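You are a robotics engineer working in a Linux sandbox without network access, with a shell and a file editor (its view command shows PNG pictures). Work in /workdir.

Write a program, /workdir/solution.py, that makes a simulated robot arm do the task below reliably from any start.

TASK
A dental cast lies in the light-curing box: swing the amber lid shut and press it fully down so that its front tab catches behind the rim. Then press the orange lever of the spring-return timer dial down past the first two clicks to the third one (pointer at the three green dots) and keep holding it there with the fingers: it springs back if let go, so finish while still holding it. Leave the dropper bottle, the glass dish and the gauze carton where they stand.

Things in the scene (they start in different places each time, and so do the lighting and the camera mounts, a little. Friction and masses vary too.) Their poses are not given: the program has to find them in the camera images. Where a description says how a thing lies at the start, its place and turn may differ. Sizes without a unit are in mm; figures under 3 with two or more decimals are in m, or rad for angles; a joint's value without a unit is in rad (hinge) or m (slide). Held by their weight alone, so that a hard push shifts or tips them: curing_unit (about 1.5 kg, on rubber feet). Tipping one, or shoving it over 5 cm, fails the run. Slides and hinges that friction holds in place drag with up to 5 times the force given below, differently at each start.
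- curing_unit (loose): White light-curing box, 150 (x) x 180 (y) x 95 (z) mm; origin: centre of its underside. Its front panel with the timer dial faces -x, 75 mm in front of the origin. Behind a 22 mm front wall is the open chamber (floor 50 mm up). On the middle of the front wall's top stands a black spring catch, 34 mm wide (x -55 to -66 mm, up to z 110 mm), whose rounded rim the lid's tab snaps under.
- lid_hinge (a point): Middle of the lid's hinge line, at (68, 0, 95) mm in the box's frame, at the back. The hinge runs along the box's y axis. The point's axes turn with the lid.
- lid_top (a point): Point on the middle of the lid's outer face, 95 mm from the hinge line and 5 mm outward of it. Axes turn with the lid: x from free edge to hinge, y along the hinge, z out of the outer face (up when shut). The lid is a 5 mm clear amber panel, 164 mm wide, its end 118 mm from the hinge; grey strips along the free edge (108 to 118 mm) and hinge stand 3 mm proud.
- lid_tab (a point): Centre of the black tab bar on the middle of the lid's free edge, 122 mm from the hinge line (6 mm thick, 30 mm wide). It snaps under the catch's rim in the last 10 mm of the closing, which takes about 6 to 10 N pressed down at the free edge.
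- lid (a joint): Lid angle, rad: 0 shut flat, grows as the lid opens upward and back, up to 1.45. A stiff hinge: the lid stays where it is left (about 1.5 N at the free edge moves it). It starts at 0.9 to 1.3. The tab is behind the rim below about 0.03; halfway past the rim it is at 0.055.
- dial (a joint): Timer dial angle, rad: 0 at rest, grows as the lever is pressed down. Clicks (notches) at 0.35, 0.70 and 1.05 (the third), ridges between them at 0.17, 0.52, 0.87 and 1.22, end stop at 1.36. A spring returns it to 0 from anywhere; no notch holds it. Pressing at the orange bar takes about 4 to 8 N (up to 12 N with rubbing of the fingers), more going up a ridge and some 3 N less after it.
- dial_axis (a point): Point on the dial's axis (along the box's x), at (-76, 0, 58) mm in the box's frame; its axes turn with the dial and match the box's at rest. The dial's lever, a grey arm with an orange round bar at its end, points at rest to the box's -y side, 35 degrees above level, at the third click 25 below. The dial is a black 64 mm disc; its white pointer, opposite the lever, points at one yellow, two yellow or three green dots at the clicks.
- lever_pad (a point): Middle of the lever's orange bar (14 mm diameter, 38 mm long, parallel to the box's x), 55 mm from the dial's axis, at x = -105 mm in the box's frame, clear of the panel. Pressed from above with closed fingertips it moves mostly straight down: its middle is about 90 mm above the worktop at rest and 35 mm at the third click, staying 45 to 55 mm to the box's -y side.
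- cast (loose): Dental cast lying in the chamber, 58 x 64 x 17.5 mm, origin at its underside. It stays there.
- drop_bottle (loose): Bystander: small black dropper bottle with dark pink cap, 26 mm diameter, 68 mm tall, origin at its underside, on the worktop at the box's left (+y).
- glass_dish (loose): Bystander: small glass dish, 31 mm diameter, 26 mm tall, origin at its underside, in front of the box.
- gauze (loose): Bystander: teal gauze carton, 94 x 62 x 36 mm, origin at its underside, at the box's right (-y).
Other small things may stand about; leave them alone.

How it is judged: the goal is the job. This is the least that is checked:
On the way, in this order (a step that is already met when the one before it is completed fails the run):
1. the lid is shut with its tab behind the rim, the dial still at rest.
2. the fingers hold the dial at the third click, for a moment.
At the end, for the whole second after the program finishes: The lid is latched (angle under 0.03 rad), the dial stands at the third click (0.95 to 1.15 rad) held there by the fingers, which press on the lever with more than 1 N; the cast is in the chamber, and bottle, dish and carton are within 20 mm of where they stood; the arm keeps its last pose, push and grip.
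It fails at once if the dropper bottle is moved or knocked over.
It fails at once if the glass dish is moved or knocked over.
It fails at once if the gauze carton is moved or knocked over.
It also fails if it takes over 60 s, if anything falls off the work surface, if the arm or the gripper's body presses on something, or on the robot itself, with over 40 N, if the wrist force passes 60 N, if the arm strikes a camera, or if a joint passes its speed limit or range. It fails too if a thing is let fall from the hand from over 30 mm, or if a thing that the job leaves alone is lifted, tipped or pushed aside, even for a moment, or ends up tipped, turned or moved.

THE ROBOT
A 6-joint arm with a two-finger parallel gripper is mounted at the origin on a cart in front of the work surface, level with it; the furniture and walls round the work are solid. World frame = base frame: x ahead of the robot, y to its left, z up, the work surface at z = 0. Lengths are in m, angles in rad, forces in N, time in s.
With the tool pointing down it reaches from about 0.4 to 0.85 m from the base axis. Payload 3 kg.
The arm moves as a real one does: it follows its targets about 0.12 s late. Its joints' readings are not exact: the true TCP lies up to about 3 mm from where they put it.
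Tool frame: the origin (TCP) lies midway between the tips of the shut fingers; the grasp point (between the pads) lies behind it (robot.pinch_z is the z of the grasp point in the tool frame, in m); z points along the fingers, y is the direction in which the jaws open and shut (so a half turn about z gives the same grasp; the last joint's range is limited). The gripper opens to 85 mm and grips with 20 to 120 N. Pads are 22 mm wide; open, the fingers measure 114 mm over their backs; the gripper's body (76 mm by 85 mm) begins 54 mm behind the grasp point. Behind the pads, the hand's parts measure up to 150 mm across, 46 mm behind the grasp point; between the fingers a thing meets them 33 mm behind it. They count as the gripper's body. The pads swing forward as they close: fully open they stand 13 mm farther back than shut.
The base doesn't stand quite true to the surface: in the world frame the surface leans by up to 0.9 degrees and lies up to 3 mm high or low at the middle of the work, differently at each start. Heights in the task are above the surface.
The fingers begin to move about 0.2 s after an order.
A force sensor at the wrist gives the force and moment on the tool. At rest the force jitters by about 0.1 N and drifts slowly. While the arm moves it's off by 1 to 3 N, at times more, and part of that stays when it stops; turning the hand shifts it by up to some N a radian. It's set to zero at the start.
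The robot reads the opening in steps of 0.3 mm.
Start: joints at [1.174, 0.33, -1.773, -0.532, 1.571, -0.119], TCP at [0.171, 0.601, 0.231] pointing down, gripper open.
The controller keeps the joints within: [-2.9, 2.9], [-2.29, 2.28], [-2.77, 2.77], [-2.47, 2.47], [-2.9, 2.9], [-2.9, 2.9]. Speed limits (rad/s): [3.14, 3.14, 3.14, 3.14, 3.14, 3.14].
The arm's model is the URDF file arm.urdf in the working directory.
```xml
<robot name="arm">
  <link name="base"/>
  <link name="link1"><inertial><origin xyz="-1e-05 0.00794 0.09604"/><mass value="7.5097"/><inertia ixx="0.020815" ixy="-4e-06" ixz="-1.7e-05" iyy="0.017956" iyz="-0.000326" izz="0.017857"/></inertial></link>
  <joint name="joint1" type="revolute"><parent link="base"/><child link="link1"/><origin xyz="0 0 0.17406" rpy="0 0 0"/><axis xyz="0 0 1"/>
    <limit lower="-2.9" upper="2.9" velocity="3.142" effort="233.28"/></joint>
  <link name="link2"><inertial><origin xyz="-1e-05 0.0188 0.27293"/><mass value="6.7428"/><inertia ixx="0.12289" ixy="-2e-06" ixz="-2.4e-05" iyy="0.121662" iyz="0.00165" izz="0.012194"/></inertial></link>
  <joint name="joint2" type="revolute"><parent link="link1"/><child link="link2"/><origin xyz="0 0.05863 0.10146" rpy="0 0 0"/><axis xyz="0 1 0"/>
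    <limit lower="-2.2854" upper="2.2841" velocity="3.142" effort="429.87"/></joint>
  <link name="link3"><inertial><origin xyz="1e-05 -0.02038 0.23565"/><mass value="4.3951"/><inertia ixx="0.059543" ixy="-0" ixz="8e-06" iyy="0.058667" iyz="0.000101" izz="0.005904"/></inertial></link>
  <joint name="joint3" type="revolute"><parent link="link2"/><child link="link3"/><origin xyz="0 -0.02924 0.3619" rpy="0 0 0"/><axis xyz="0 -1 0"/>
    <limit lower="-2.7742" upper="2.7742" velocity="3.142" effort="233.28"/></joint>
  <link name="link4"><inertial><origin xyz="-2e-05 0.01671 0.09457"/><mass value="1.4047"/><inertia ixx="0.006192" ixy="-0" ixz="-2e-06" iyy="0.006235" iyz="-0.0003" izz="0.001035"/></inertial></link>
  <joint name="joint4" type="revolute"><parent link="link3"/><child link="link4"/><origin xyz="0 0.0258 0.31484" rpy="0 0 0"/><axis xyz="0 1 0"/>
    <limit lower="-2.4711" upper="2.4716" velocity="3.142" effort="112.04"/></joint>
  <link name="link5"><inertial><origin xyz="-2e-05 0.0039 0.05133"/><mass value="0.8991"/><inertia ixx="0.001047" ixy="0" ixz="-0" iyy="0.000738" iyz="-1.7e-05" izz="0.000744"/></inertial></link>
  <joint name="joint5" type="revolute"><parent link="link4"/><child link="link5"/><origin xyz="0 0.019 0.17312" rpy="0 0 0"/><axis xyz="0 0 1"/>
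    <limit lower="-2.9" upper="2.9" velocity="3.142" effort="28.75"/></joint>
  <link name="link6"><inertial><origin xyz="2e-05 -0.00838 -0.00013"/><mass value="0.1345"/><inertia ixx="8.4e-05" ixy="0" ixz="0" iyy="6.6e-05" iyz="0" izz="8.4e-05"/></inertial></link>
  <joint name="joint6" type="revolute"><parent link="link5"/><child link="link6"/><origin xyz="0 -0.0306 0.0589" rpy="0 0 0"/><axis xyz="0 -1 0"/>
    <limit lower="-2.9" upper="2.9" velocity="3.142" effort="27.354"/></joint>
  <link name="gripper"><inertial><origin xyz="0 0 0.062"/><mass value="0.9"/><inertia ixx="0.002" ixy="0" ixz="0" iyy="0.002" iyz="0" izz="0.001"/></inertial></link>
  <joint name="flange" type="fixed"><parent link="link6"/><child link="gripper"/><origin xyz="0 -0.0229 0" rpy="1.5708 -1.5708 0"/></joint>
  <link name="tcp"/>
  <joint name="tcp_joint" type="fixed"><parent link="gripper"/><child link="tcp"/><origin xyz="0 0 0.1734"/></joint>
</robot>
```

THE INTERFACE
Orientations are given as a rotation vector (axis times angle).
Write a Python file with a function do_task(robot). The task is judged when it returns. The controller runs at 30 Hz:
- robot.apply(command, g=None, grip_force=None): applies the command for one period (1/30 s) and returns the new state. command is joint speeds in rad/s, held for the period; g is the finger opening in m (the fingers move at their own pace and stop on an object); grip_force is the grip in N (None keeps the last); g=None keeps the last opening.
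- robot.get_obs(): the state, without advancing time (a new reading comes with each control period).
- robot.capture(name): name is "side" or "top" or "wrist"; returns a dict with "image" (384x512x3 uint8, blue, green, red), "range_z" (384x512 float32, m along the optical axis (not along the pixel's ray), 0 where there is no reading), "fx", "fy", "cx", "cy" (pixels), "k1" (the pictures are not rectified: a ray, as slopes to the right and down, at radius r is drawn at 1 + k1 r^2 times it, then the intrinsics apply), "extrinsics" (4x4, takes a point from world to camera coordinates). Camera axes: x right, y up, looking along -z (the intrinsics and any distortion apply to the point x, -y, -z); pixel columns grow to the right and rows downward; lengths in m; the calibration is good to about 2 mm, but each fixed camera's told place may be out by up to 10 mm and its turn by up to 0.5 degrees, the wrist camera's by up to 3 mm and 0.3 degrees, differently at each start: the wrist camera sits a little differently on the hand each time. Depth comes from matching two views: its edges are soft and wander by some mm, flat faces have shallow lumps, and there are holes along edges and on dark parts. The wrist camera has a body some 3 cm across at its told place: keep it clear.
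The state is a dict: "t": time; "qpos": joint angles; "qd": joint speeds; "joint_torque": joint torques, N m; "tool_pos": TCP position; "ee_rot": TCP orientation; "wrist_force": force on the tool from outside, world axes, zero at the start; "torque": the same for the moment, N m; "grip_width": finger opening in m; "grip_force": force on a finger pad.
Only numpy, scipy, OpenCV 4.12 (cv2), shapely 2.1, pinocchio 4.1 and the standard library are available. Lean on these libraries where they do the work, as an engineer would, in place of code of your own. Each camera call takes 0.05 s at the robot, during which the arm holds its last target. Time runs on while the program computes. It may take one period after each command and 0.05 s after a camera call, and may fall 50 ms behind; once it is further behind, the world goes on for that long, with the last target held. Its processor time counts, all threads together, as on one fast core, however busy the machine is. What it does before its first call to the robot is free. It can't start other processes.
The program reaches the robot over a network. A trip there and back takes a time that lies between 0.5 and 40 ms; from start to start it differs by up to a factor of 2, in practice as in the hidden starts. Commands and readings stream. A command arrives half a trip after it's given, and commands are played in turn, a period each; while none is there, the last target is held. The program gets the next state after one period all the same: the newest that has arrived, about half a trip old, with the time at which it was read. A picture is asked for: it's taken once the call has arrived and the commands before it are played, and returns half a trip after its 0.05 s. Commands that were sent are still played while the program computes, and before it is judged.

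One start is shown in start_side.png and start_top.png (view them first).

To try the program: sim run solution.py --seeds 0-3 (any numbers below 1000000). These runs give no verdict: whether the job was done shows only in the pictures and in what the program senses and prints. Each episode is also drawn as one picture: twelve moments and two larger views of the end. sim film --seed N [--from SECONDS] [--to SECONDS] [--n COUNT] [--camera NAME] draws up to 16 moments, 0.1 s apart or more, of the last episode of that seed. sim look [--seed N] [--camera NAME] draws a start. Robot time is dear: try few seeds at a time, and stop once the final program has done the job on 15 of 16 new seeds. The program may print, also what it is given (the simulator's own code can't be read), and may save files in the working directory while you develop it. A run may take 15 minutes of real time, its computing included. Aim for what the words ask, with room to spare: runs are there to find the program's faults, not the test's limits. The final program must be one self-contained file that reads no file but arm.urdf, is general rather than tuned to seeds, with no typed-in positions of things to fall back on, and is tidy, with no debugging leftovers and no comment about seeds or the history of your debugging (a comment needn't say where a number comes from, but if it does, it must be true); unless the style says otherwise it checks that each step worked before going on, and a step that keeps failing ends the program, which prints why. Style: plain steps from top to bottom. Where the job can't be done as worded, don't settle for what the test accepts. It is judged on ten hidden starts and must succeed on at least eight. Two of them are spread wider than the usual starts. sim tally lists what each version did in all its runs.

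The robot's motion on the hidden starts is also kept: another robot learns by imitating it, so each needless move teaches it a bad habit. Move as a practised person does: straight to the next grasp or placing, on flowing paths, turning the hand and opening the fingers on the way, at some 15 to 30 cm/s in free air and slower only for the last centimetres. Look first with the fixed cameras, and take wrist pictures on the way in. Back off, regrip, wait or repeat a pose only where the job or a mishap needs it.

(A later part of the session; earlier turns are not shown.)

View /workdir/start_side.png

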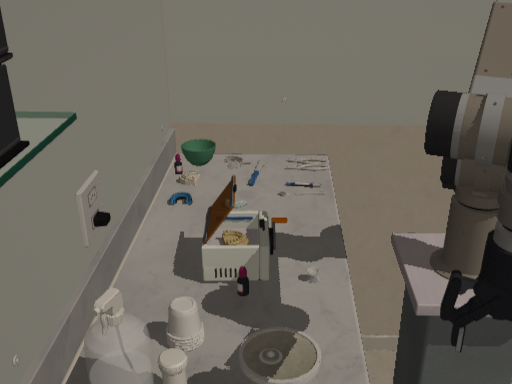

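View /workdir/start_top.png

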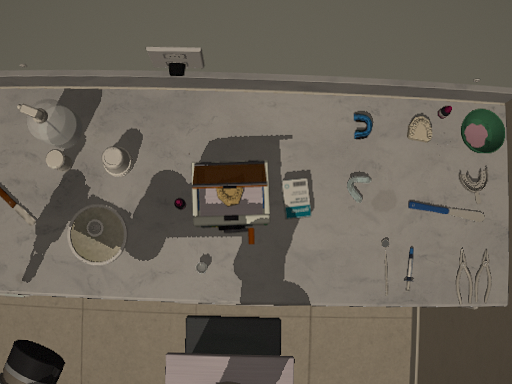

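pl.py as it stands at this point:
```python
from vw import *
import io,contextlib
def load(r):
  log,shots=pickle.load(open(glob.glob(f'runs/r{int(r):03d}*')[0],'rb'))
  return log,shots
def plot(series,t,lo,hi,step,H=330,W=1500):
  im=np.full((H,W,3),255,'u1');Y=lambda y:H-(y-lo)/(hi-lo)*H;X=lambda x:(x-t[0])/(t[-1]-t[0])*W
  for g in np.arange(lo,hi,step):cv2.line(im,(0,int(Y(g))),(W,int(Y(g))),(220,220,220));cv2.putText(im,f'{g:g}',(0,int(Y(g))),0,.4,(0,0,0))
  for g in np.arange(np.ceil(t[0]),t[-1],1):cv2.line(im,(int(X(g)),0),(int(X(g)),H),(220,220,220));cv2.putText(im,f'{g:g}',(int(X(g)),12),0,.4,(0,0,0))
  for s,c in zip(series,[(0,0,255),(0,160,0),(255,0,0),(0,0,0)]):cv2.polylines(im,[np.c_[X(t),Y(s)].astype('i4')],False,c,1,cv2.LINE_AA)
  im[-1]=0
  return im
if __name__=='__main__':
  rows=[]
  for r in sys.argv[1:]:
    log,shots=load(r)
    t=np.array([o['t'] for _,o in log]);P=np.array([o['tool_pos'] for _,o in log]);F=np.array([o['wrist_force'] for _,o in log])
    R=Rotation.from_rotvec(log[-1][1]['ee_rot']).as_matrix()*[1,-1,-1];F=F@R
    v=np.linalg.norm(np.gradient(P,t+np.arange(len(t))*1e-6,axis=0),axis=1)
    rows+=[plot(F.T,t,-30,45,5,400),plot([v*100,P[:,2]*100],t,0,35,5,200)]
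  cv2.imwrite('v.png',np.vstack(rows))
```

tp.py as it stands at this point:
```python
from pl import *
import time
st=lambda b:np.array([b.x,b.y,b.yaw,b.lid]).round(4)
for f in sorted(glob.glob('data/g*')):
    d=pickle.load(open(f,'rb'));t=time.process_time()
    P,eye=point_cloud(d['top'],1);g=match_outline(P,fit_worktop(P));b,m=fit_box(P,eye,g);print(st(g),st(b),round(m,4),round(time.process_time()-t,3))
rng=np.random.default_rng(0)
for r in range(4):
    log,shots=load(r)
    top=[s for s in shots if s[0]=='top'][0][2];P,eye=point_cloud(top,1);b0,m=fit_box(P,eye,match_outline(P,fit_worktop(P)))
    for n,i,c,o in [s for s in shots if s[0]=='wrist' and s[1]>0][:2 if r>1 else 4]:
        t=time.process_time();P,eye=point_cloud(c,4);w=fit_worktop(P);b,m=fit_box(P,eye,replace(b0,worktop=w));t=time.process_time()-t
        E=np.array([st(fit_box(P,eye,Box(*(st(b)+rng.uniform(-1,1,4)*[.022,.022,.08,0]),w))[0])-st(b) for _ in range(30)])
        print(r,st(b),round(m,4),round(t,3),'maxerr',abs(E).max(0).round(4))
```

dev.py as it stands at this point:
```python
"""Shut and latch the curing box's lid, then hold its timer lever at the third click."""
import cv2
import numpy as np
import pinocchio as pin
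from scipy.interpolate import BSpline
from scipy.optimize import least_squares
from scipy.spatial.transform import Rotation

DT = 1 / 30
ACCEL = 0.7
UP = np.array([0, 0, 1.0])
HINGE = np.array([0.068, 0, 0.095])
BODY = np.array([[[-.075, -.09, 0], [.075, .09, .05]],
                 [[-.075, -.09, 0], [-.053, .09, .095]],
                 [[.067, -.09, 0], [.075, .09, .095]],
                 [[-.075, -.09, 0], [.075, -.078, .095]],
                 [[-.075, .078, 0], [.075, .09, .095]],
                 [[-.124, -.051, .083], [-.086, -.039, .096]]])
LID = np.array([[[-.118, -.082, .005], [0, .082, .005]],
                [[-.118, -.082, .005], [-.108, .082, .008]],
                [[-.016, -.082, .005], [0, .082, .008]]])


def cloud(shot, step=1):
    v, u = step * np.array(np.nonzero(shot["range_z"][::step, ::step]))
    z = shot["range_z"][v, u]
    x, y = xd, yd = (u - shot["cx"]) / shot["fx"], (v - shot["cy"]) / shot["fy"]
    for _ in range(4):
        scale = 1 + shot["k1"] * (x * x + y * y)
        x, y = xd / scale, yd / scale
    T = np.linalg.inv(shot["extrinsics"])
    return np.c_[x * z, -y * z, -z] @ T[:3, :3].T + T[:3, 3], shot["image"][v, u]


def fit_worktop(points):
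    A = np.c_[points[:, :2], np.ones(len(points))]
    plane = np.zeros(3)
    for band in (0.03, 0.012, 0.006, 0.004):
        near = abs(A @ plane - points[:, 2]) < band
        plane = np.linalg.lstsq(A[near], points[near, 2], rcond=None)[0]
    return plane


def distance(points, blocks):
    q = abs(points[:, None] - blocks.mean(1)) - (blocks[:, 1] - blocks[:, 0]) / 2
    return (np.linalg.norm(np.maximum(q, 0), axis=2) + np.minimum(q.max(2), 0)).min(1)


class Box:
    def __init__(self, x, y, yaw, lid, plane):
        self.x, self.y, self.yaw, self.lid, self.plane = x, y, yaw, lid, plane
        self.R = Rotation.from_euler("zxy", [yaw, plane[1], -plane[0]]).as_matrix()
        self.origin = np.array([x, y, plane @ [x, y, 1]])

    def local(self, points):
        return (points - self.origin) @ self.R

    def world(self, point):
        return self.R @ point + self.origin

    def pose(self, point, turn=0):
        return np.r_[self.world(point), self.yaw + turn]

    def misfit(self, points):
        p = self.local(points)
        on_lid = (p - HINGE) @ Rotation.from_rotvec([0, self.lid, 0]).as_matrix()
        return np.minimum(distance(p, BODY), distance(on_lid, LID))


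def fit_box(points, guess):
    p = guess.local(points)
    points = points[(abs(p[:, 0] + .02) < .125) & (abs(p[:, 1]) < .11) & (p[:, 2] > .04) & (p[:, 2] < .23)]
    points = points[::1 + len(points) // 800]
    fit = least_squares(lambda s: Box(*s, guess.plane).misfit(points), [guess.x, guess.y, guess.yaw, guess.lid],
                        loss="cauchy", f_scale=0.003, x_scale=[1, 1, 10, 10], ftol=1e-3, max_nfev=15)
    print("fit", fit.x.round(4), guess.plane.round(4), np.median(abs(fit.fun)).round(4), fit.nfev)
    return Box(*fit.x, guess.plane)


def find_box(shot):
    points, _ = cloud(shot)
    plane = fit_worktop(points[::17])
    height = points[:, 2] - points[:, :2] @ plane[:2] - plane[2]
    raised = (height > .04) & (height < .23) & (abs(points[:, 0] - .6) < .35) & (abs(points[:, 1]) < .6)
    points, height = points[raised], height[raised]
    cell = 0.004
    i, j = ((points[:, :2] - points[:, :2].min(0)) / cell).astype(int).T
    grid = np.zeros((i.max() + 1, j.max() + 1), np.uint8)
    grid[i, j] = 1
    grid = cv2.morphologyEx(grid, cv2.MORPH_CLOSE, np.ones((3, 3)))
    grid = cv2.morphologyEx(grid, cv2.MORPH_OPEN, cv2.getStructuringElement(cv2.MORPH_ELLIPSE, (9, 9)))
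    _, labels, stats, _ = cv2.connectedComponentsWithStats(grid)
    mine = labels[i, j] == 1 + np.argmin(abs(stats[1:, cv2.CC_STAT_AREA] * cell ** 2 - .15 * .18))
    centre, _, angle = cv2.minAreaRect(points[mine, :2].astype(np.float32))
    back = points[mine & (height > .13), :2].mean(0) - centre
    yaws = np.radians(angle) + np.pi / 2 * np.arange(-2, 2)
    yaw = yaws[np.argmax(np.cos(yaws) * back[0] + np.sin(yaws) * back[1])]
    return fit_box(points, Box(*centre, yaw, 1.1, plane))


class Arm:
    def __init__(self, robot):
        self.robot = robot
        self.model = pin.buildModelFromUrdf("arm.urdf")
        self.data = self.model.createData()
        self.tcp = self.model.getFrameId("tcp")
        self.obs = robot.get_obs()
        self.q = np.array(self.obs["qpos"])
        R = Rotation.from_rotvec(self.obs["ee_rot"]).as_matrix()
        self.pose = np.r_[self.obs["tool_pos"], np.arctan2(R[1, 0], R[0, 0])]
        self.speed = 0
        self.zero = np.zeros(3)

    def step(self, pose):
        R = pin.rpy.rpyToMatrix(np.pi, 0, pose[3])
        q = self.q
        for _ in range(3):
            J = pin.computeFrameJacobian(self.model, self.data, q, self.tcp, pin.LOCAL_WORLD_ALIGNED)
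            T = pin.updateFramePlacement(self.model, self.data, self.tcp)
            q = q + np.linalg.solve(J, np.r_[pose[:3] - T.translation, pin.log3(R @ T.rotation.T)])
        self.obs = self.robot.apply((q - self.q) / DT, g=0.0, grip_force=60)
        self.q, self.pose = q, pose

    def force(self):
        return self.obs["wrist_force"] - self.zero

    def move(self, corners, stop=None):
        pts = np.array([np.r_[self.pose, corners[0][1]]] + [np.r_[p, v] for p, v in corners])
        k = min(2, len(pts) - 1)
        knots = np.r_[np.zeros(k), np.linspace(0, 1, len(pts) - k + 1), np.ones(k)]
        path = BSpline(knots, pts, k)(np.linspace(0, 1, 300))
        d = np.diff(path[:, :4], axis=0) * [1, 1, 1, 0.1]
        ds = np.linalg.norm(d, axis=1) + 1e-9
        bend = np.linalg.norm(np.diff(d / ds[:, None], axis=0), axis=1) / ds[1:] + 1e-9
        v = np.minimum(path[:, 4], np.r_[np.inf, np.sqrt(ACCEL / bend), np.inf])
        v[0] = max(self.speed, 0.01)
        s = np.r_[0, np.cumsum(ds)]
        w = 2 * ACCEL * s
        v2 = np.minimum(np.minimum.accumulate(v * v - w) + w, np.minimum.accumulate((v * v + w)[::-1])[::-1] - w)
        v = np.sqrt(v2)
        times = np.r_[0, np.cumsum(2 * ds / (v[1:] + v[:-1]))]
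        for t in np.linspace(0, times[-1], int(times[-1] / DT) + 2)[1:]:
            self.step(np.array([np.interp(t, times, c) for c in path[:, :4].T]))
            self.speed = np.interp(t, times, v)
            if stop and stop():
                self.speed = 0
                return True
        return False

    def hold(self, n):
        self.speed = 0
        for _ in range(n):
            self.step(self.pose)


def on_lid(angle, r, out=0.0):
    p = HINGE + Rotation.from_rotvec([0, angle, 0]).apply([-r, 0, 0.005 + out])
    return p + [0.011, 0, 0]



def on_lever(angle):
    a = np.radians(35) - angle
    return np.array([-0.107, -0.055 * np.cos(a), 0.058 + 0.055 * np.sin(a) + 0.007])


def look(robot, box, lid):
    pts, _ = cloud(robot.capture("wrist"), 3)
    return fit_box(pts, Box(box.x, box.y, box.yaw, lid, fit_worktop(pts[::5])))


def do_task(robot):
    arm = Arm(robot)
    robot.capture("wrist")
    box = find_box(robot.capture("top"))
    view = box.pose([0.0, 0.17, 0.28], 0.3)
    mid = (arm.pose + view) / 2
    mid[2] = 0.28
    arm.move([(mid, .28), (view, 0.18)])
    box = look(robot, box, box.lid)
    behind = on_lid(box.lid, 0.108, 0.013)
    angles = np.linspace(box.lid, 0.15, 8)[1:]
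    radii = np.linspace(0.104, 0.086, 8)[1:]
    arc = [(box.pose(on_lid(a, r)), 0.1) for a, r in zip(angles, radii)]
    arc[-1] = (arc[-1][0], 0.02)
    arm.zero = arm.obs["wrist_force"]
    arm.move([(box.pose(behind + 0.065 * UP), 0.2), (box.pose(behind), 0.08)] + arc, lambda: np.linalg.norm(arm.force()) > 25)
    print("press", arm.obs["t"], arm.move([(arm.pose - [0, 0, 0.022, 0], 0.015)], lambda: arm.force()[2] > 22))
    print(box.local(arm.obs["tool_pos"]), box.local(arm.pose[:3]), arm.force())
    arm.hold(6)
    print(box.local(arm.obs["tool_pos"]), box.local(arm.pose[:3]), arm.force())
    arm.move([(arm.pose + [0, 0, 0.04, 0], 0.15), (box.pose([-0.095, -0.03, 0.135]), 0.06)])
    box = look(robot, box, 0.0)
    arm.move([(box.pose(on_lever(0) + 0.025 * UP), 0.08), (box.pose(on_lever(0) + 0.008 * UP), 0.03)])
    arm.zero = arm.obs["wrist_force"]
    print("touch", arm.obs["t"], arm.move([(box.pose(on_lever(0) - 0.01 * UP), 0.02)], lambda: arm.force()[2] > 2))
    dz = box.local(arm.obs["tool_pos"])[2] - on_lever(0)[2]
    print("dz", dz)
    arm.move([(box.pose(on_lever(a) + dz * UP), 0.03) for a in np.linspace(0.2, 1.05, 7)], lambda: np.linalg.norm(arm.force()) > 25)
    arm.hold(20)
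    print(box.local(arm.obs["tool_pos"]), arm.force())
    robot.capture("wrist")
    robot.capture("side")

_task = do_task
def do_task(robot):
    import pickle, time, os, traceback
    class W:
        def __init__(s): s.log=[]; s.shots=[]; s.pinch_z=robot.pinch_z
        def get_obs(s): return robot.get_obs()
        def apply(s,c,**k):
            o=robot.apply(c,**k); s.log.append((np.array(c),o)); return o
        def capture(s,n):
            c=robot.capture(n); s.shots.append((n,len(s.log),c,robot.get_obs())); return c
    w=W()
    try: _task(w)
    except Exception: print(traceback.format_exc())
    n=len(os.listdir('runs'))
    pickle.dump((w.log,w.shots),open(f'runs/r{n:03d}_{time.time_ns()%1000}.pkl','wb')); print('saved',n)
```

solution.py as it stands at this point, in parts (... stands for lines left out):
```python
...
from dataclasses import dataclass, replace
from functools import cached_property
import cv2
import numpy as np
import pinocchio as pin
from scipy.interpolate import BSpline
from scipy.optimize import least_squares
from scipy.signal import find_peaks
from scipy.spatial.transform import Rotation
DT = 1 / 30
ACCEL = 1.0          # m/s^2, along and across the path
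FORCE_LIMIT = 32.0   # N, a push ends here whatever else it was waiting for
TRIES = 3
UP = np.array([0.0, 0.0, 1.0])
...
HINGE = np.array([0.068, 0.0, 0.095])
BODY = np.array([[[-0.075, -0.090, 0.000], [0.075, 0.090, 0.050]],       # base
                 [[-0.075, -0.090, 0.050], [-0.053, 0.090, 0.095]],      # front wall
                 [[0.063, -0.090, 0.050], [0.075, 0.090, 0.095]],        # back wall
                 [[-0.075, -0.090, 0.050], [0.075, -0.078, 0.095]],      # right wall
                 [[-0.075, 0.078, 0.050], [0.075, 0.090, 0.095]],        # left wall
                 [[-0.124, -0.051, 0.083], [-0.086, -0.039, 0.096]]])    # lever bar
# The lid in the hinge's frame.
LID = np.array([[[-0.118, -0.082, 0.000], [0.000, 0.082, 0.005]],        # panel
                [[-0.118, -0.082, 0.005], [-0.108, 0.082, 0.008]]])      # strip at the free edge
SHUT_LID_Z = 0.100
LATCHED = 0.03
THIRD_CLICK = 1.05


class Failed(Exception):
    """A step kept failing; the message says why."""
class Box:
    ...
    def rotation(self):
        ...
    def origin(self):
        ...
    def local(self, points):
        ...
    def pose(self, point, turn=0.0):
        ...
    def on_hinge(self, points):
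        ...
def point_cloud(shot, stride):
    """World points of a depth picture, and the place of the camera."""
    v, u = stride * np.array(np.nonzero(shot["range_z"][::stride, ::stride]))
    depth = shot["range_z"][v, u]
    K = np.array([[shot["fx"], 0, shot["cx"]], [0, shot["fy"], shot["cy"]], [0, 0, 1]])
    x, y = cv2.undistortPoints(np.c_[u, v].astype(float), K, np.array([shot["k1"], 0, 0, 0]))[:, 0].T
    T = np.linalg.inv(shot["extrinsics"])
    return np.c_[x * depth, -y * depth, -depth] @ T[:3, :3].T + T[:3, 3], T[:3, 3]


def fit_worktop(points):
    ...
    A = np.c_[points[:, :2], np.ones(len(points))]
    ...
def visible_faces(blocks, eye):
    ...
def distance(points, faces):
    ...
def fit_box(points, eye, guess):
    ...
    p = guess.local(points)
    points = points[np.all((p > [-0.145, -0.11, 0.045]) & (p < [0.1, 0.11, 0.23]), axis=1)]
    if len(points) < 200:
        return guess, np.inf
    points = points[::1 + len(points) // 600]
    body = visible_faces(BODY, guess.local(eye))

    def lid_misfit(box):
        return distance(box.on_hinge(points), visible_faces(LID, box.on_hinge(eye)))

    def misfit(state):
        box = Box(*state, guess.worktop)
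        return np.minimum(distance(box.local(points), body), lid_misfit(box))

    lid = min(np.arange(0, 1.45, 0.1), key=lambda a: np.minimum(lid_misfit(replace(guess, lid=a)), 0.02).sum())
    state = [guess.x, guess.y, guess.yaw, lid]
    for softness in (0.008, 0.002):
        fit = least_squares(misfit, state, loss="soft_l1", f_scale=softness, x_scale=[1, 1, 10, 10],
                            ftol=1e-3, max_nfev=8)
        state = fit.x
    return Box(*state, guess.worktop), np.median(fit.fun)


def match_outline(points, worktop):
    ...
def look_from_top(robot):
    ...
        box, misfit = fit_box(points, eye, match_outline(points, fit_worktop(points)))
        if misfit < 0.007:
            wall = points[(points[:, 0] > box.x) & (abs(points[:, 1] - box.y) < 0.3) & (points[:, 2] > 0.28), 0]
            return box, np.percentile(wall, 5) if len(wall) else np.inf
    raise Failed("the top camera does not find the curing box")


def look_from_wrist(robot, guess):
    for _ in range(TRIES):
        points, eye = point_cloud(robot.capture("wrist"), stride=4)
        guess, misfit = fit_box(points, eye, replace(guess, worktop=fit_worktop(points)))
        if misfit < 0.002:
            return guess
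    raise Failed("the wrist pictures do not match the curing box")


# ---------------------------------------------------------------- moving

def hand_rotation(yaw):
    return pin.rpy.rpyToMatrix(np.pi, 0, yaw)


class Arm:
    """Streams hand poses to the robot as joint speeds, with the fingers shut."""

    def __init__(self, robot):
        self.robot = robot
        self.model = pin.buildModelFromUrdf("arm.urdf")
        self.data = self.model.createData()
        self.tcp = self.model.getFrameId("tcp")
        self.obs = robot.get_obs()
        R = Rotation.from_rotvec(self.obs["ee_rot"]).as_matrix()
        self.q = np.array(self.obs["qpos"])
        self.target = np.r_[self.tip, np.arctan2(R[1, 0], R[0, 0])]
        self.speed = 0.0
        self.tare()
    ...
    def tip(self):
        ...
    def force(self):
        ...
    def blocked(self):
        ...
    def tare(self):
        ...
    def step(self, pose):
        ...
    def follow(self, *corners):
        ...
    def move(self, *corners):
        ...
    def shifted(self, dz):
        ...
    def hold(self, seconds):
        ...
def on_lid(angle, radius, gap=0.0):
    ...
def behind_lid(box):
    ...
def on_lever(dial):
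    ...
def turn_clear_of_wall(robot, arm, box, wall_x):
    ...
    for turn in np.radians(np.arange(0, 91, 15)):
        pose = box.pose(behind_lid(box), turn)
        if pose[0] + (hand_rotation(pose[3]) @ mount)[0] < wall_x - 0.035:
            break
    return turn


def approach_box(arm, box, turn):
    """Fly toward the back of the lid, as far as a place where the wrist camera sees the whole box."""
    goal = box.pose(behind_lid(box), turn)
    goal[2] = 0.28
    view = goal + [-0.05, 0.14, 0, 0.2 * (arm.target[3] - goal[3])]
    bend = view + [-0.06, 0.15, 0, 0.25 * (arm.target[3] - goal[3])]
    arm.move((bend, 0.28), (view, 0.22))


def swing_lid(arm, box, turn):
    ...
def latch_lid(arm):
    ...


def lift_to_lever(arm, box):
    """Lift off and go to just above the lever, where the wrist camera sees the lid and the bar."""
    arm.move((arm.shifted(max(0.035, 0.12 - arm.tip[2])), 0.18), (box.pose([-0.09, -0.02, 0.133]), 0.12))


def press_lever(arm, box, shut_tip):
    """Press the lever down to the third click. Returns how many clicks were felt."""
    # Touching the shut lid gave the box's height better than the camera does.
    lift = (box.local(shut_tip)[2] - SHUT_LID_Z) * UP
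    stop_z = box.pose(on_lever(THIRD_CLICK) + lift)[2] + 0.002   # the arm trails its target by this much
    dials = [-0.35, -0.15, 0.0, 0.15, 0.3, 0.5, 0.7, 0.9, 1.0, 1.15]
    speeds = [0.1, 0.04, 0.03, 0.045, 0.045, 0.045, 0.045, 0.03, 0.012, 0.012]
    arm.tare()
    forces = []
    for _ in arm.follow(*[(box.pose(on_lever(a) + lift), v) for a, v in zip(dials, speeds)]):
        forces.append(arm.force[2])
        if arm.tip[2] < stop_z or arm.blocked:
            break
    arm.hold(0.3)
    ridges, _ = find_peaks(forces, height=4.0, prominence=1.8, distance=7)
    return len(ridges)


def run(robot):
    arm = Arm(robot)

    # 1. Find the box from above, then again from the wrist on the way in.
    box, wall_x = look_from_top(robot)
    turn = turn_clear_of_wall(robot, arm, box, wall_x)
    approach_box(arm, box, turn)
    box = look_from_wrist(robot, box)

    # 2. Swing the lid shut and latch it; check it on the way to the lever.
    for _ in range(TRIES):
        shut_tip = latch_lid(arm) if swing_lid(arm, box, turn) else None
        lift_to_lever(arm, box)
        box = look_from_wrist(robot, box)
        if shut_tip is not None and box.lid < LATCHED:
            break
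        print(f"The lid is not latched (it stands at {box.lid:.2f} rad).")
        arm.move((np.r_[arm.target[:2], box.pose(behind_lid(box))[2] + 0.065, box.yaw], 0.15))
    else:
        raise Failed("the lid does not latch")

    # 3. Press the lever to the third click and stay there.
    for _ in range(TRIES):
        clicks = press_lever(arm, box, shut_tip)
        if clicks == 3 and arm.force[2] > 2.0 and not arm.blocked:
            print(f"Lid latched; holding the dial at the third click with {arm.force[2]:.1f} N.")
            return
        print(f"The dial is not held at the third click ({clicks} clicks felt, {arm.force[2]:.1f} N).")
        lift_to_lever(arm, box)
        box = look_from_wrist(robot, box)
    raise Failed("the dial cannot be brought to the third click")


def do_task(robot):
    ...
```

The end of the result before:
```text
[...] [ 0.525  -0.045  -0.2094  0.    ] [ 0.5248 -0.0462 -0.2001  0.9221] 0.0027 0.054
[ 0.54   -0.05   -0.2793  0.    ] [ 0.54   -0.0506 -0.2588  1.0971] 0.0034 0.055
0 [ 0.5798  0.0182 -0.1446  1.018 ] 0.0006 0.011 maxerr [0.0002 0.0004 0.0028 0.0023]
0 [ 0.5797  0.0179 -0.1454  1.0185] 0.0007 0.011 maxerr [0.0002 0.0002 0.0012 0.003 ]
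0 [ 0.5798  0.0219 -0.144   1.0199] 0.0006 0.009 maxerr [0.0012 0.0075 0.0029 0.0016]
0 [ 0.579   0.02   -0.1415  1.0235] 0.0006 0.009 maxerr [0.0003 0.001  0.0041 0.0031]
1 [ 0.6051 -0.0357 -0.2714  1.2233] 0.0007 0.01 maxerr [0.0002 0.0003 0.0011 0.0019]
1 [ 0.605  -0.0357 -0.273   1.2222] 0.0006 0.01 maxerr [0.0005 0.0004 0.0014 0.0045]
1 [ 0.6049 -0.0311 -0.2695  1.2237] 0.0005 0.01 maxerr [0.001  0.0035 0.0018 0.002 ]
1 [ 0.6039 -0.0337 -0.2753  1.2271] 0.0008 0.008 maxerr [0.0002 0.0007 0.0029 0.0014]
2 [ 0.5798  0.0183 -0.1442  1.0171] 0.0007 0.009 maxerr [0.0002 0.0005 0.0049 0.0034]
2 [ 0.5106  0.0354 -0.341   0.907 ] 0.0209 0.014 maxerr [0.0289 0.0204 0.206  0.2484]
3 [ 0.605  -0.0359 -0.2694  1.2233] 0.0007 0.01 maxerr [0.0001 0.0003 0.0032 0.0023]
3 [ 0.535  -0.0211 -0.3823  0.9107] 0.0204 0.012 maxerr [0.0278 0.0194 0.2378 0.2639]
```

```bash
cd /workdir; python3 - <<'E'
s=open('solution.py').read()
s=s.replace('''    def lid_misfit(box):
        return distance(box.on_hinge(points), visible_faces(LID, box.on_hinge(eye)))

    def misfit(state):
        box = Box(*state, guess.worktop)
        return np.minimum(distance(box.local(points), body), lid_misfit(box))

    lid = min(np.arange(0, 1.45, 0.1), key=lambda a: np.minimum(lid_misfit(replace(guess, lid=a)), 0.02).sum())
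    state = [guess.x, guess.y, guess.yaw, lid]
''','''    def misfit(state):
        box = Box(*state, guess.worktop)
        lid = visible_faces(LID, box.on_hinge(eye))
        return np.minimum(distance(box.local(points), body), distance(box.on_hinge(points), lid))

    starts = [[guess.x, guess.y, guess.yaw, lid] for lid in np.arange(0, 1.45, 0.1)]
    state = min(starts, key=lambda start: np.minimum(misfit(start), 0.03).sum())
''')
s=s.replace('''        points, eye = point_cloud(robot.capture("wrist"), stride=4)
''','''        points, eye = point_cloud(without_hand(robot.capture("wrist")), stride=4)
''')
s=s.replace('''def look_from_wrist''','''def without_hand(shot):
    """Blank the hand, which is what lies near the camera in the lower part of a wrist picture."""
    depth = shot["range_z"].copy()
    lower = depth[round(shot["cy"]) + 25:]
    lower[lower < 0.18] = 0
    return {**shot, "range_z": depth}


def look_from_wrist''')
open('solution.py','w').write(s)
E
sed -i 's/point_cloud(c,4)/point_cloud(without_hand(c),4)/' tp.py; OMP_NUM_THREADS=1 OPENBLAS_NUM_THREADS=1 python3 tp.py
```

```text
[ 0.535  -0.025  -0.2094  0.    ] [ 0.536  -0.0234 -0.2182  0.9452] 0.0035 0.06
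[0.525  0.07   0.2094 0.    ] [0.5255 0.069  0.1804 1.28  ] 0.0041 0.052
[ 0.635  -0.025   0.5585  0.    ] [ 0.635  -0.0319  0.4845  1.2234] 0.0041 0.055
[ 0.565  -0.005  -0.1396  0.    ] [ 0.563  -0.0045 -0.1323  1.1776] 0.0032 0.053
[ 0.63   -0.005  -0.0698  0.    ] [ 0.6333 -0.0047  0.0137  1.0306] 0.0042 0.053
[ 0.645   0.09   -0.0698  0.    ] [ 0.6477  0.0953 -0.0764  0.9317] 0.0029 0.054
[ 0.54    0.08   -0.4189  0.    ] [ 0.5452  0.0844 -0.3915  1.1146] 0.0035 0.054
[ 0.615  -0.09    0.0698  0.    ] [ 0.6155 -0.0884  0.0985  1.1614] 0.0039 0.055
[ 0.575   0.035  -0.1396  0.    ] [ 0.5744  0.0321 -0.1391  0.9973] 0.0032 0.054
[ 0.61   -0.035  -0.2793  0.    ] [ 0.6077 -0.0336 -0.2958  1.2866] 0.0041 0.053
[0.505  0.165  0.3491 0.    ] [0.5009 0.1708 0.4135 0.9306] 0.0033 0.054
[0.56   0.02   0.0698 0.    ] [0.5583 0.0185 0.0687 1.3394] 0.0049 0.052
[ 0.58    0.065  -0.3491  0.    ] [ 0.5827  0.0718 -0.3393  1.0302] 0.0033 0.053
[ 0.575  -0.075  -0.2094  0.    ] [ 0.5748 -0.0741 -0.1813  1.1334] 0.0041 0.054
[ 0.525  -0.045  -0.2094  0.    ] [ 0.5248 -0.0462 -0.2001  0.9221] 0.0027 0.052
[ 0.54   -0.05   -0.2793  0.    ] [ 0.54   -0.0506 -0.2588  1.0971] 0.0034 0.052
0 [ 0.5798  0.0182 -0.1446  1.0181] 0.0006 0.011 maxerr [0.0002 0.0004 0.0028 0.0023]
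0 [ 0.5797  0.0179 -0.1454  1.0189] 0.0007 0.012 maxerr [0.0002 0.0002 0.0013 0.0032]
0 [ 0.5798  0.0219 -0.144   1.0196] 0.0006 0.009 maxerr [0.0012 0.0075 0.0028 0.0017]
0 [ 0.579   0.02   -0.1415  1.0234] 0.0006 0.009 maxerr [0.0003 0.001  0.0041 0.0031]
1 [ 0.6051 -0.0357 -0.2714  1.2232] 0.0007 0.01 maxerr [0.0002 0.0003 0.0012 0.0019]
1 [ 0.6051 -0.0357 -0.273   1.2226] 0.0006 0.011 maxerr [0.0005 0.0004 0.0013 0.0045]
1 [ 0.6049 -0.0311 -0.2695  1.2236] 0.0005 0.012 maxerr [0.001  0.0035 0.0018 0.002 ]
1 [ 0.6039 -0.0337 -0.2753  1.2271] 0.0008 0.009 maxerr [0.0002 0.0007 0.0029 0.0014]
2 [ 0.5798  0.0183 -0.1442  1.0172] 0.0007 0.011 maxerr [0.0002 0.0005 0.0049 0.0033]
2 [ 0.5787  0.0229 -0.1404 -0.0019] 0.0005 0.01 maxerr [0.0197 0.0083 0.1194 0.0031]
3 [ 0.605  -0.0359 -0.2694  1.2232] 0.0007 0.012 maxerr [0.0001 0.0003 0.0032 0.0027]
3 [ 0.6033 -0.0317 -0.2745  0.0035] 0.0006 0.011 maxerr [0.0189 0.0057 0.0292 0.0026]
```

```bash
cd /workdir; python3 - <<'E'
s=open('solution.py').read()
s=s.replace('''def look_from_wrist(robot, guess):
    for _ in range(TRIES):
        points, eye = point_cloud(without_hand(robot.capture("wrist")), stride=4)
        guess, misfit = fit_box(points, eye, replace(guess, worktop=fit_worktop(points)))
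        if misfit < 0.002:
            return guess
    raise Failed("the wrist pictures do not match the curing box")
''','''def look_from_wrist(robot, guess):
    """The box as the wrist camera sees it, and the picture."""
    for _ in range(TRIES):
        shot = robot.capture("wrist")
        points, eye = point_cloud(without_hand(shot), stride=4)
        guess, misfit = fit_box(points, eye, replace(guess, worktop=fit_worktop(points)))
        if misfit < 0.002:
            return guess, shot
    raise Failed("the wrist pictures do not match the curing box")


def centre_on_bar(shot, box):
    """Shift the box so that its lever bar lies on the orange pixels, which are sharper than depth."""
    orange = cv2.inRange(cv2.cvtColor(shot["image"], cv2.COLOR_BGR2HSV), (3, 150, 35), (24, 255, 255))
    orange[0, 0] = 255   # keeps the cloud from being empty
    ends, eye = point_cloud({**shot, "range_z": orange / 255}, stride=2)
    eye, rays = box.local(eye), box.local(ends) - box.local(eye)
    offsets = (eye + rays * (BAR[2] - eye[2]) / rays[:, 2:] - BAR)[:, :2]
    offsets = offsets[np.all(abs(offsets) < [0.035, 0.03], axis=1)]
    if len(offsets) < 50:
        raise Failed("the lever's orange bar is not in sight")
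    x, y, _, _ = box.pose(np.r_[offsets.mean(axis=0), 0])
    return replace(box, x=x, y=y)
''')
s=s.replace("SHUT_LID_Z = 0.100","BAR = np.array([-0.105, -0.045, 0.0895])   # middle of the lever's bar at rest\nSHUT_LID_Z = 0.100")
s=s.replace('''    approach_box(arm, box, turn)
    box = look_from_wrist(robot, box)''','''    approach_box(arm, box, turn)
    box, _ = look_from_wrist(robot, box)''')
s=s.replace("        box = look_from_wrist(robot, box)","        box, shot = look_from_wrist(robot, box)")
s=s.replace("press_lever(arm, box, shut_tip)\n        if","press_lever(arm, centre_on_bar(shot, box), shut_tip)\n        if")
s=s.replace('''    orange[0, 0] = 255   # keeps the cloud from being empty
''','')
s=s.replace('''    x, y = cv2.undistortPoints(np.c_[u, v].astype(float), K, np.array([shot["k1"], 0, 0, 0]))[:, 0].T
''','''    x, y = xd, yd = (u - shot["cx"]) / shot["fx"], (v - shot["cy"]) / shot["fy"]
    for _ in range(4):
        scale = 1 + shot["k1"] * (x * x + y * y)
        x, y = xd / scale, yd / scale
''').replace('''    K = np.array([[shot["fx"], 0, shot["cx"]], [0, shot["fy"], shot["cy"]], [0, 0, 1]])
''','')
open('solution.py','w').write(s)
E
cat > tb.py <<'E'
from pl import *
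st=lambda b:np.array([b.x,b.y,b.yaw,b.lid]).round(4)
for r in sys.argv[1:]:
    log,shots=load(r)
    class R:
        def __init__(s,c):s.c=c
        def capture(s,n):return s.c
    b0,_=look_from_top(R([s for s in shots if s[0]=='top'][0][2]))
    W=[s[2] for s in shots if s[0]=='wrist' and s[1]>0]
    b1,_=look_from_wrist(R(W[0]),b0);b2,_=look_from_wrist(R(W[1]),b1);b3=centre_on_bar(W[1],b2)
    print(r,st(b0),st(b1),st(b2),'bar: v2fit-v1',(b1.local(b2.pose(BAR)[:3])-BAR).round(4),'colour-v1',(b1.local(b3.pose(BAR)[:3])-BAR).round(4),'v1colour',(b1.local(centre_on_bar(W[0],b1).pose(BAR)[:3])-BAR).round(4) if 0 else '')
E
python3 tb.py 2 3
cat >> logger.py <<'E'
E
python3 - <<'E'
s=open('/workdir/logger.py').read()
s=s.replace("    n=len(os","    w.capture('wrist'); w.capture('side')\n    n=len(os")
open('/workdir/logger.py','w').write(s)
E
cat solution.py logger.py > dev.py; sim run dev.py --seeds 2-5
```

```text
2 [ 0.5744  0.0321 -0.1391  0.9973] [ 0.5798  0.0183 -0.1442  1.0172] [ 0.5789  0.0231 -0.142  -0.0027] bar: v2fit-v1 [-0.0012  0.0044 -0.002 ] colour-v1 [ 0.003   0.0021 -0.002 ] v1colour 
3 [ 0.6077 -0.0336 -0.2958  1.2866] [ 0.605  -0.0359 -0.2694  1.2232] [ 0.6035 -0.0318 -0.2819  0.0029] bar: v2fit-v1 [-0.0031  0.0047 -0.0008] colour-v1 [ 0.0033  0.002  -0.0008] v1colour 
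seed 2: ran (11.69 s, 0.06 s of it while the program computed)
  peaks (forces smoothed over 0.04 s; joint_speed as a share of its limit): {'wrist_N': 21.66, 'joint_speed': 0.16}
  printed:
    Lid latched; holding the dial at the third click with 4.8 N.
    saved 7
seed 3: ran (10.93 s, 0.07 s of it while the program computed)
  peaks (forces smoothed over 0.04 s; joint_speed as a share of its limit): {'wrist_N': 28.28, 'joint_speed': 0.17}
  printed:
    Lid latched; holding the dial at the third click with 4.8 N.
    saved 5
seed 4: ran (11.21 s, 0.07 s of it while the program computed)
  peaks (forces smoothed over 0.04 s; joint_speed as a share of its limit): {'wrist_N': 22.53, 'joint_speed': 0.17}
  printed:
    Lid latched; holding the dial at the third click with 3.6 N.
    saved 6
seed 5: ran (10.11 s, 0.07 s of it while the program computed)
  peaks (forces smoothed over 0.04 s; joint_speed as a share of its limit): {'wrist_N': 28.88, 'joint_speed': 0.16}
  printed:
    Lid latched; holding the dial at the third click with 4.8 N.
    saved 4
seed 2 drawn, picture: /workdir/pics/film_24_2.png
seed 3 drawn, picture: /workdir/pics/film_24_3.png
seed 4 drawn, picture: /workdir/pics/film_24_4.png
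seed 5 drawn, picture: /workdir/pics/film_24_5.png
4 run
```

```bash
cd /workdir; cat > an.py <<'E'
from pl import *
class R:
    def __init__(s,c):s.c=c
    def capture(s,n):return s.c
rows=[];ims=[]
for r in sys.argv[1:]:
    log,shots=load(r)
    b0,wall=look_from_top(R([s for s in shots if s[0]=='top'][0][2]))
    W=[s for s in shots if s[0]=='wrist' and s[1]>0]
    b1,_=look_from_wrist(R(W[0][2]),b0);b2,_=look_from_wrist(R(W[1][2]),b1);b3=centre_on_bar(W[1][2],b2)
    t=np.array([o['t'] for _,o in log]);P=np.array([o['tool_pos'] for _,o in log]);F=np.array([o['wrist_force'] for _,o in log])
    i1,i2=W[0][1],W[1][1]
    p=b1.local(P);f=(F-F[i1+3:i1+12].mean(0))@b1.rotation
    seg=slice(i1+12,i2);tipm=(f[seg,0]*p[seg,2]-f[seg,2]*(p[seg,0]-.011+.065))
    zs=b3.local(P[i1:i2]);zmin=zs[:,2].min()
    q=b3.local(P[i2:]);g=(F[i2:]-F[i2:i2+5].mean(0))@b3.rotation
    k=np.argmax(g[:,2]>2.5);zt=q[k,2]
    dial=np.radians(35)-np.arcsin((.03155-(zt-q[:,2]))/.055)
    pk,pr=find_peaks(F[i2:-9,2]-F[i2-1,2],height=4,prominence=1.0,distance=7)
    e=W[-1][2]
    print(r,'box',np.round([b1.x,b1.y,b1.yaw,b1.lid],3),'lid2 %.3f'%b2.lid,'bar-v1',((b1.local(b3.pose(BAR)[:3])-BAR)*1e3).round(1),'tipM %.2f'%tipm.max(),'lidF %.0f'%np.linalg.norm(f[seg],axis=1).max(),'zshut %.1f ztouch %.1f'%(zmin*1e3,zt*1e3),'ytouch %.1f yend %.1f'%(q[k,1]*1e3+45,q[-1,1]*1e3+49.8),'dial %.3f'%dial[-1],'levF %.0f'%np.linalg.norm(g,axis=1).max(),'pk',dial[pk].round(2),pr['prominences'].round(1),'hold %.1f'%g[-1,2],'nshots',len(shots))
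    v=np.linalg.norm(np.gradient(P,t+np.arange(len(t))*1e-6,axis=0),axis=1)
    rows+=[plot([*f.T,v*100],t,-20,32,5,330)]
    im=W[1][2]['image'].copy();uv=proj(W[1][2],np.array([b3.pose(BAR+[dx,0,0])[:3] for dx in(-.019,.019)]))
    for a in uv:cv2.circle(im,tuple(a.round().astype(int)),1,(0,255,0),-1)
    c=shots[-1][2];u,vv=proj(c,b3.pose([-.08,0,.06])[None,:3])[0].astype(int)
    ims.append(np.vstack([cv2.resize(x,(300,300),interpolation=cv2.INTER_CUBIC) for x in(im[160:300,190:330],e['image'][190:290,175:275],c['image'][vv-35:vv+35,u-35:u+35])]))
cv2.imwrite('v.png',np.vstack(rows[:6]))
while len(ims)%6 and len(ims)>6:ims.append(ims[0]*0)
cv2.imwrite('w.png',np.vstack([np.hstack(ims[i:i+6]) for i in range(0,len(ims),6)]))
E
python3 an.py 4 5 6 7
```

View /workdir/v.png

View /workdir/w.png

```text
4 box [0.506 0.165 0.395 0.921] lid2 0.006 bar-v1 [ 1.5  3.  -1.4] tipM 0.35 lidF 29 zshut 101.6 ztouch 97.4 ytouch -0.5 yend 0.9 dial 1.032 levF 14 pk [0.02 0.42 0.71] [3.3 6.4 4.7] hold 4.6 nshots 6
5 box [ 0.534 -0.016 -0.203  0.934] lid2 0.001 bar-v1 [ 2.   1.2 -0.9] tipM 0.60 lidF 31 zshut 97.7 ztouch 93.4 ytouch -0.4 yend 1.1 dial 1.029 levF 14 pk [0.02 0.37 0.72] [2.8 6.9 4.6] hold 4.8 nshots 6
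6 box [ 0.583 -0.075 -0.173  1.144] lid2 0.003 bar-v1 [ 2.8  1.3 -1.3] tipM 0.20 lidF 23 zshut 101.8 ztouch 97.3 ytouch -0.7 yend 1.1 dial 1.020 levF 16 pk [0.02 0.4  0.71] [3.2 6.8 5. ] hold 3.9 nshots 6
7 box [ 0.605 -0.093  0.081  1.14 ] lid2 0.005 bar-v1 [ 1.3  3.5 -1.7] tipM 0.39 lidF 22 zshut 100.4 ztouch 96.1 ytouch 1.2 yend 1.0 dial 1.045 levF 11 pk [0.06 0.38 0.73] [4.1 4.2 4.5] hold 4.7 nshots 6
/workdir/an.py:18: RuntimeWarning: invalid value encountered in arcsin
  dial=np.radians(35)-np.arcsin((.03155-(zt-q[:,2]))/.055)
```

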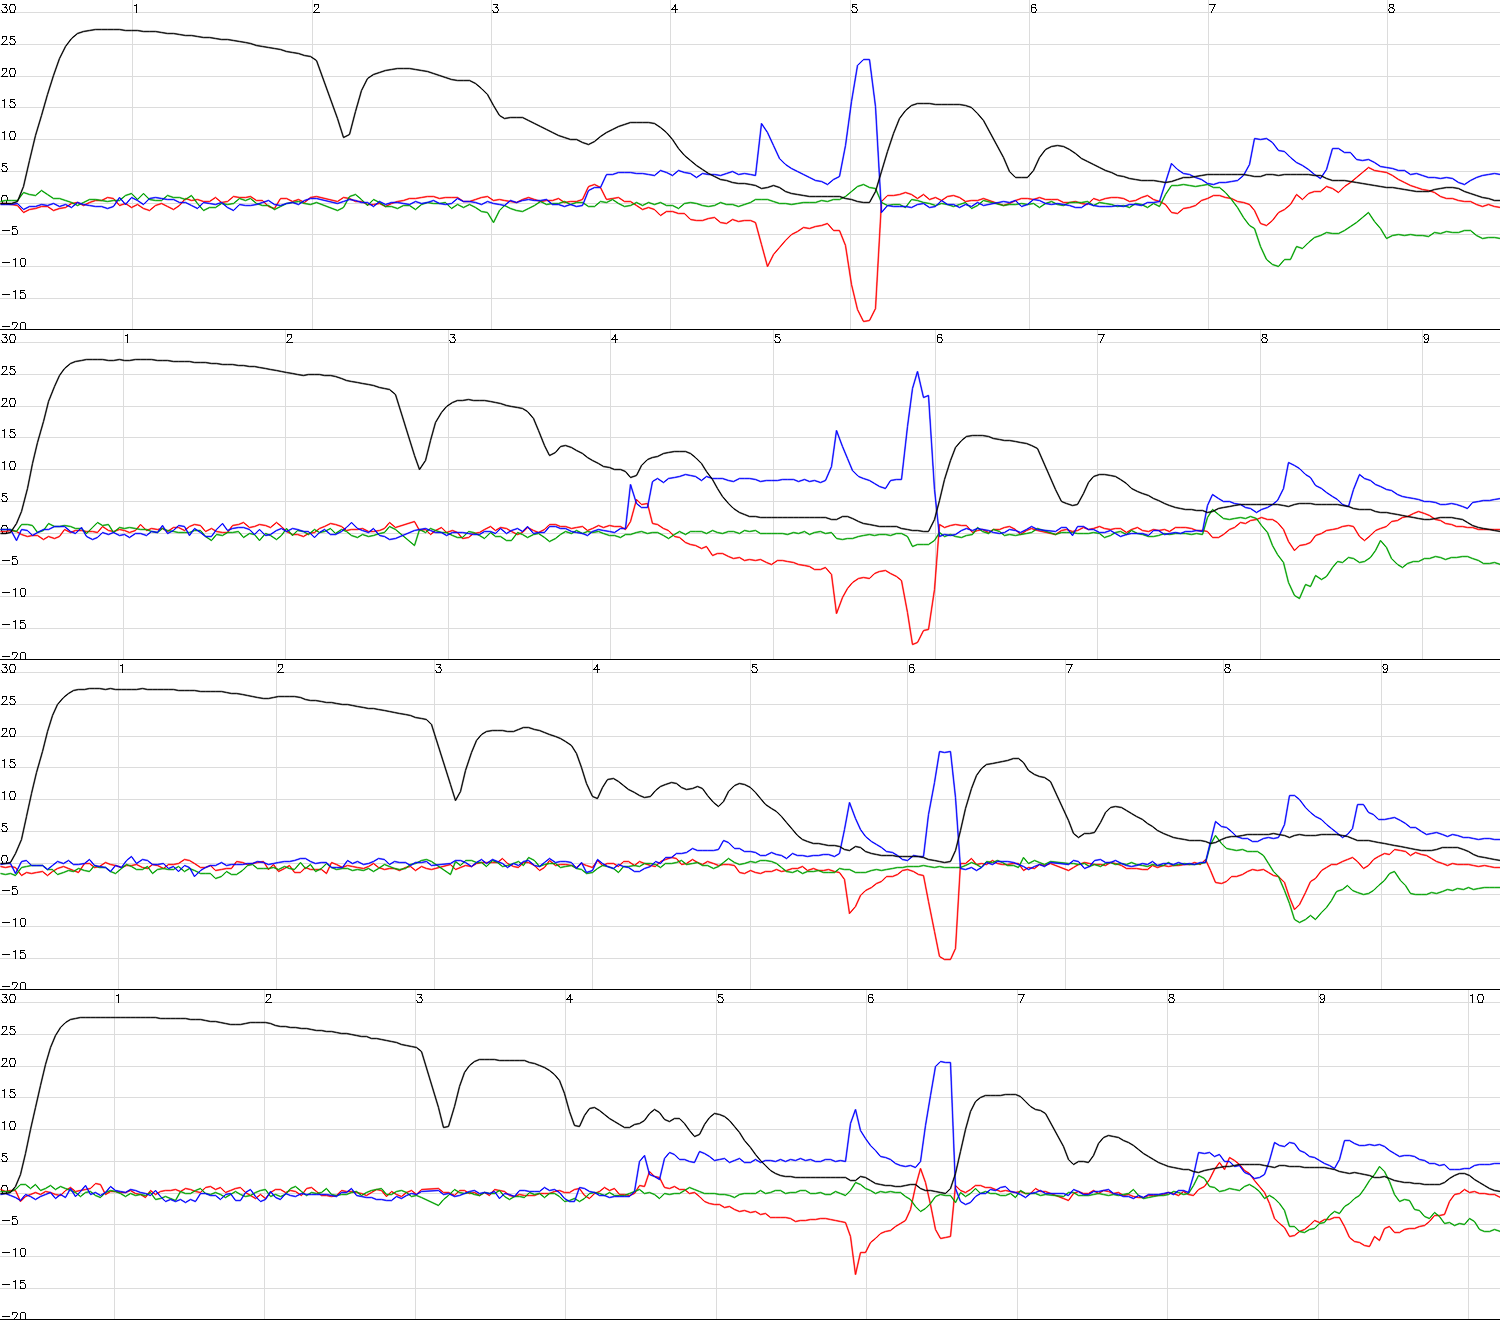

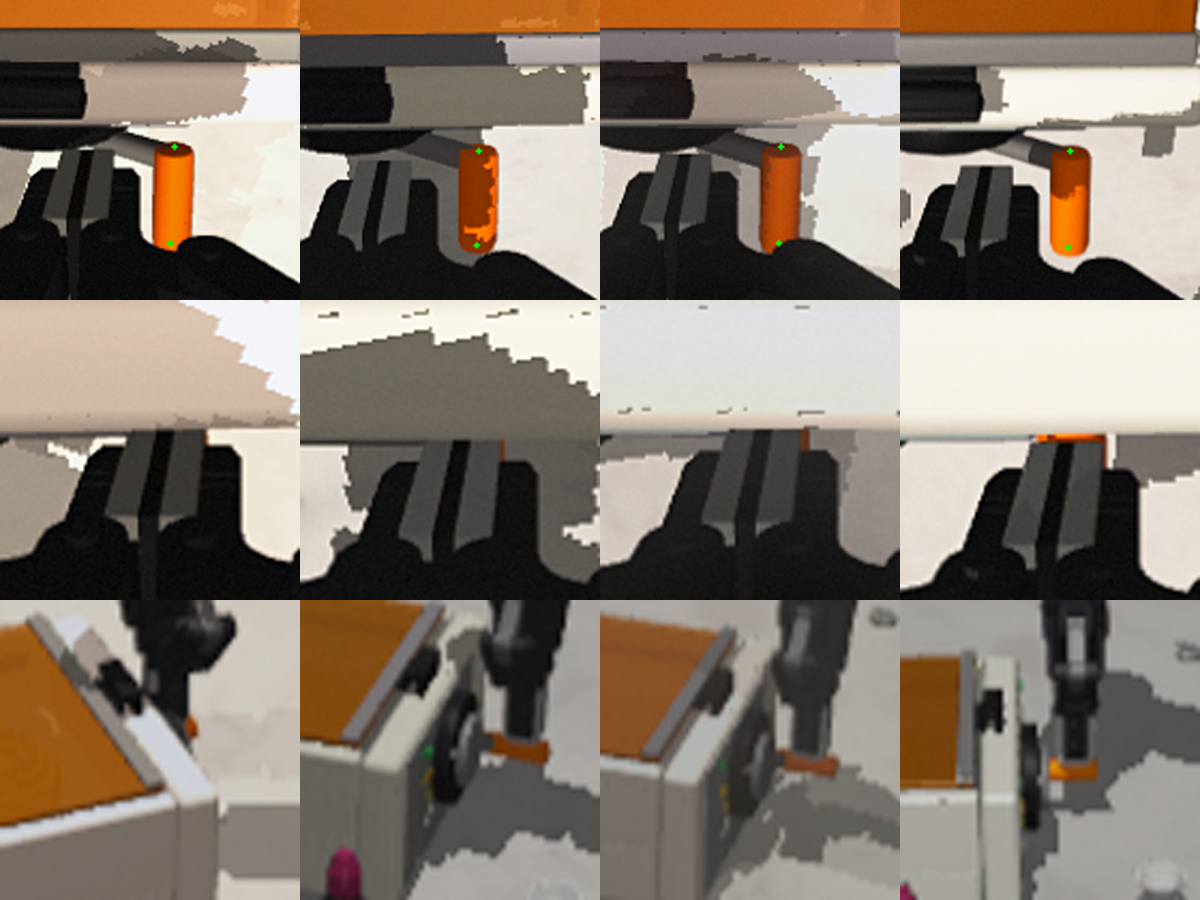

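```bash
cd /workdir; cat > tq.py <<'E'
from pl import *
rows=[]
for r in sys.argv[1:]:
    log,shots=load(r)
    i2=[s for s in shots if s[0]=='wrist' and s[1]>0][1][1]
    P=np.array([o['tool_pos'] for _,o in log])[i2:];F=np.array([o['wrist_force'] for _,o in log]);F=F[i2:]-F[i2-1]
    R=Rotation.from_rotvec(log[-1][1]['ee_rot']).as_matrix()*[1,-1,-1];F=F@R
    k=np.argmax(F[:,2]>2.5);h=np.clip(.03155-(P[k,2]-P[:,2]),-.05,.05);a=np.arcsin(h/.055)
    tau=np.cos(a)*F[:,2]+(np.sin(a)+7/55)*F[:,1]
    rows.append(plot([tau,F[:,1],F[:,2]],np.arange(len(P))/30,-10,18,2,260,900))
cv2.imwrite('v.png',np.vstack([np.hstack(rows[i:i+2]) for i in range(0,len(rows),2)]))
E
python3 tq.py 2 3 4 5 6 7
```

View /workdir/v.png

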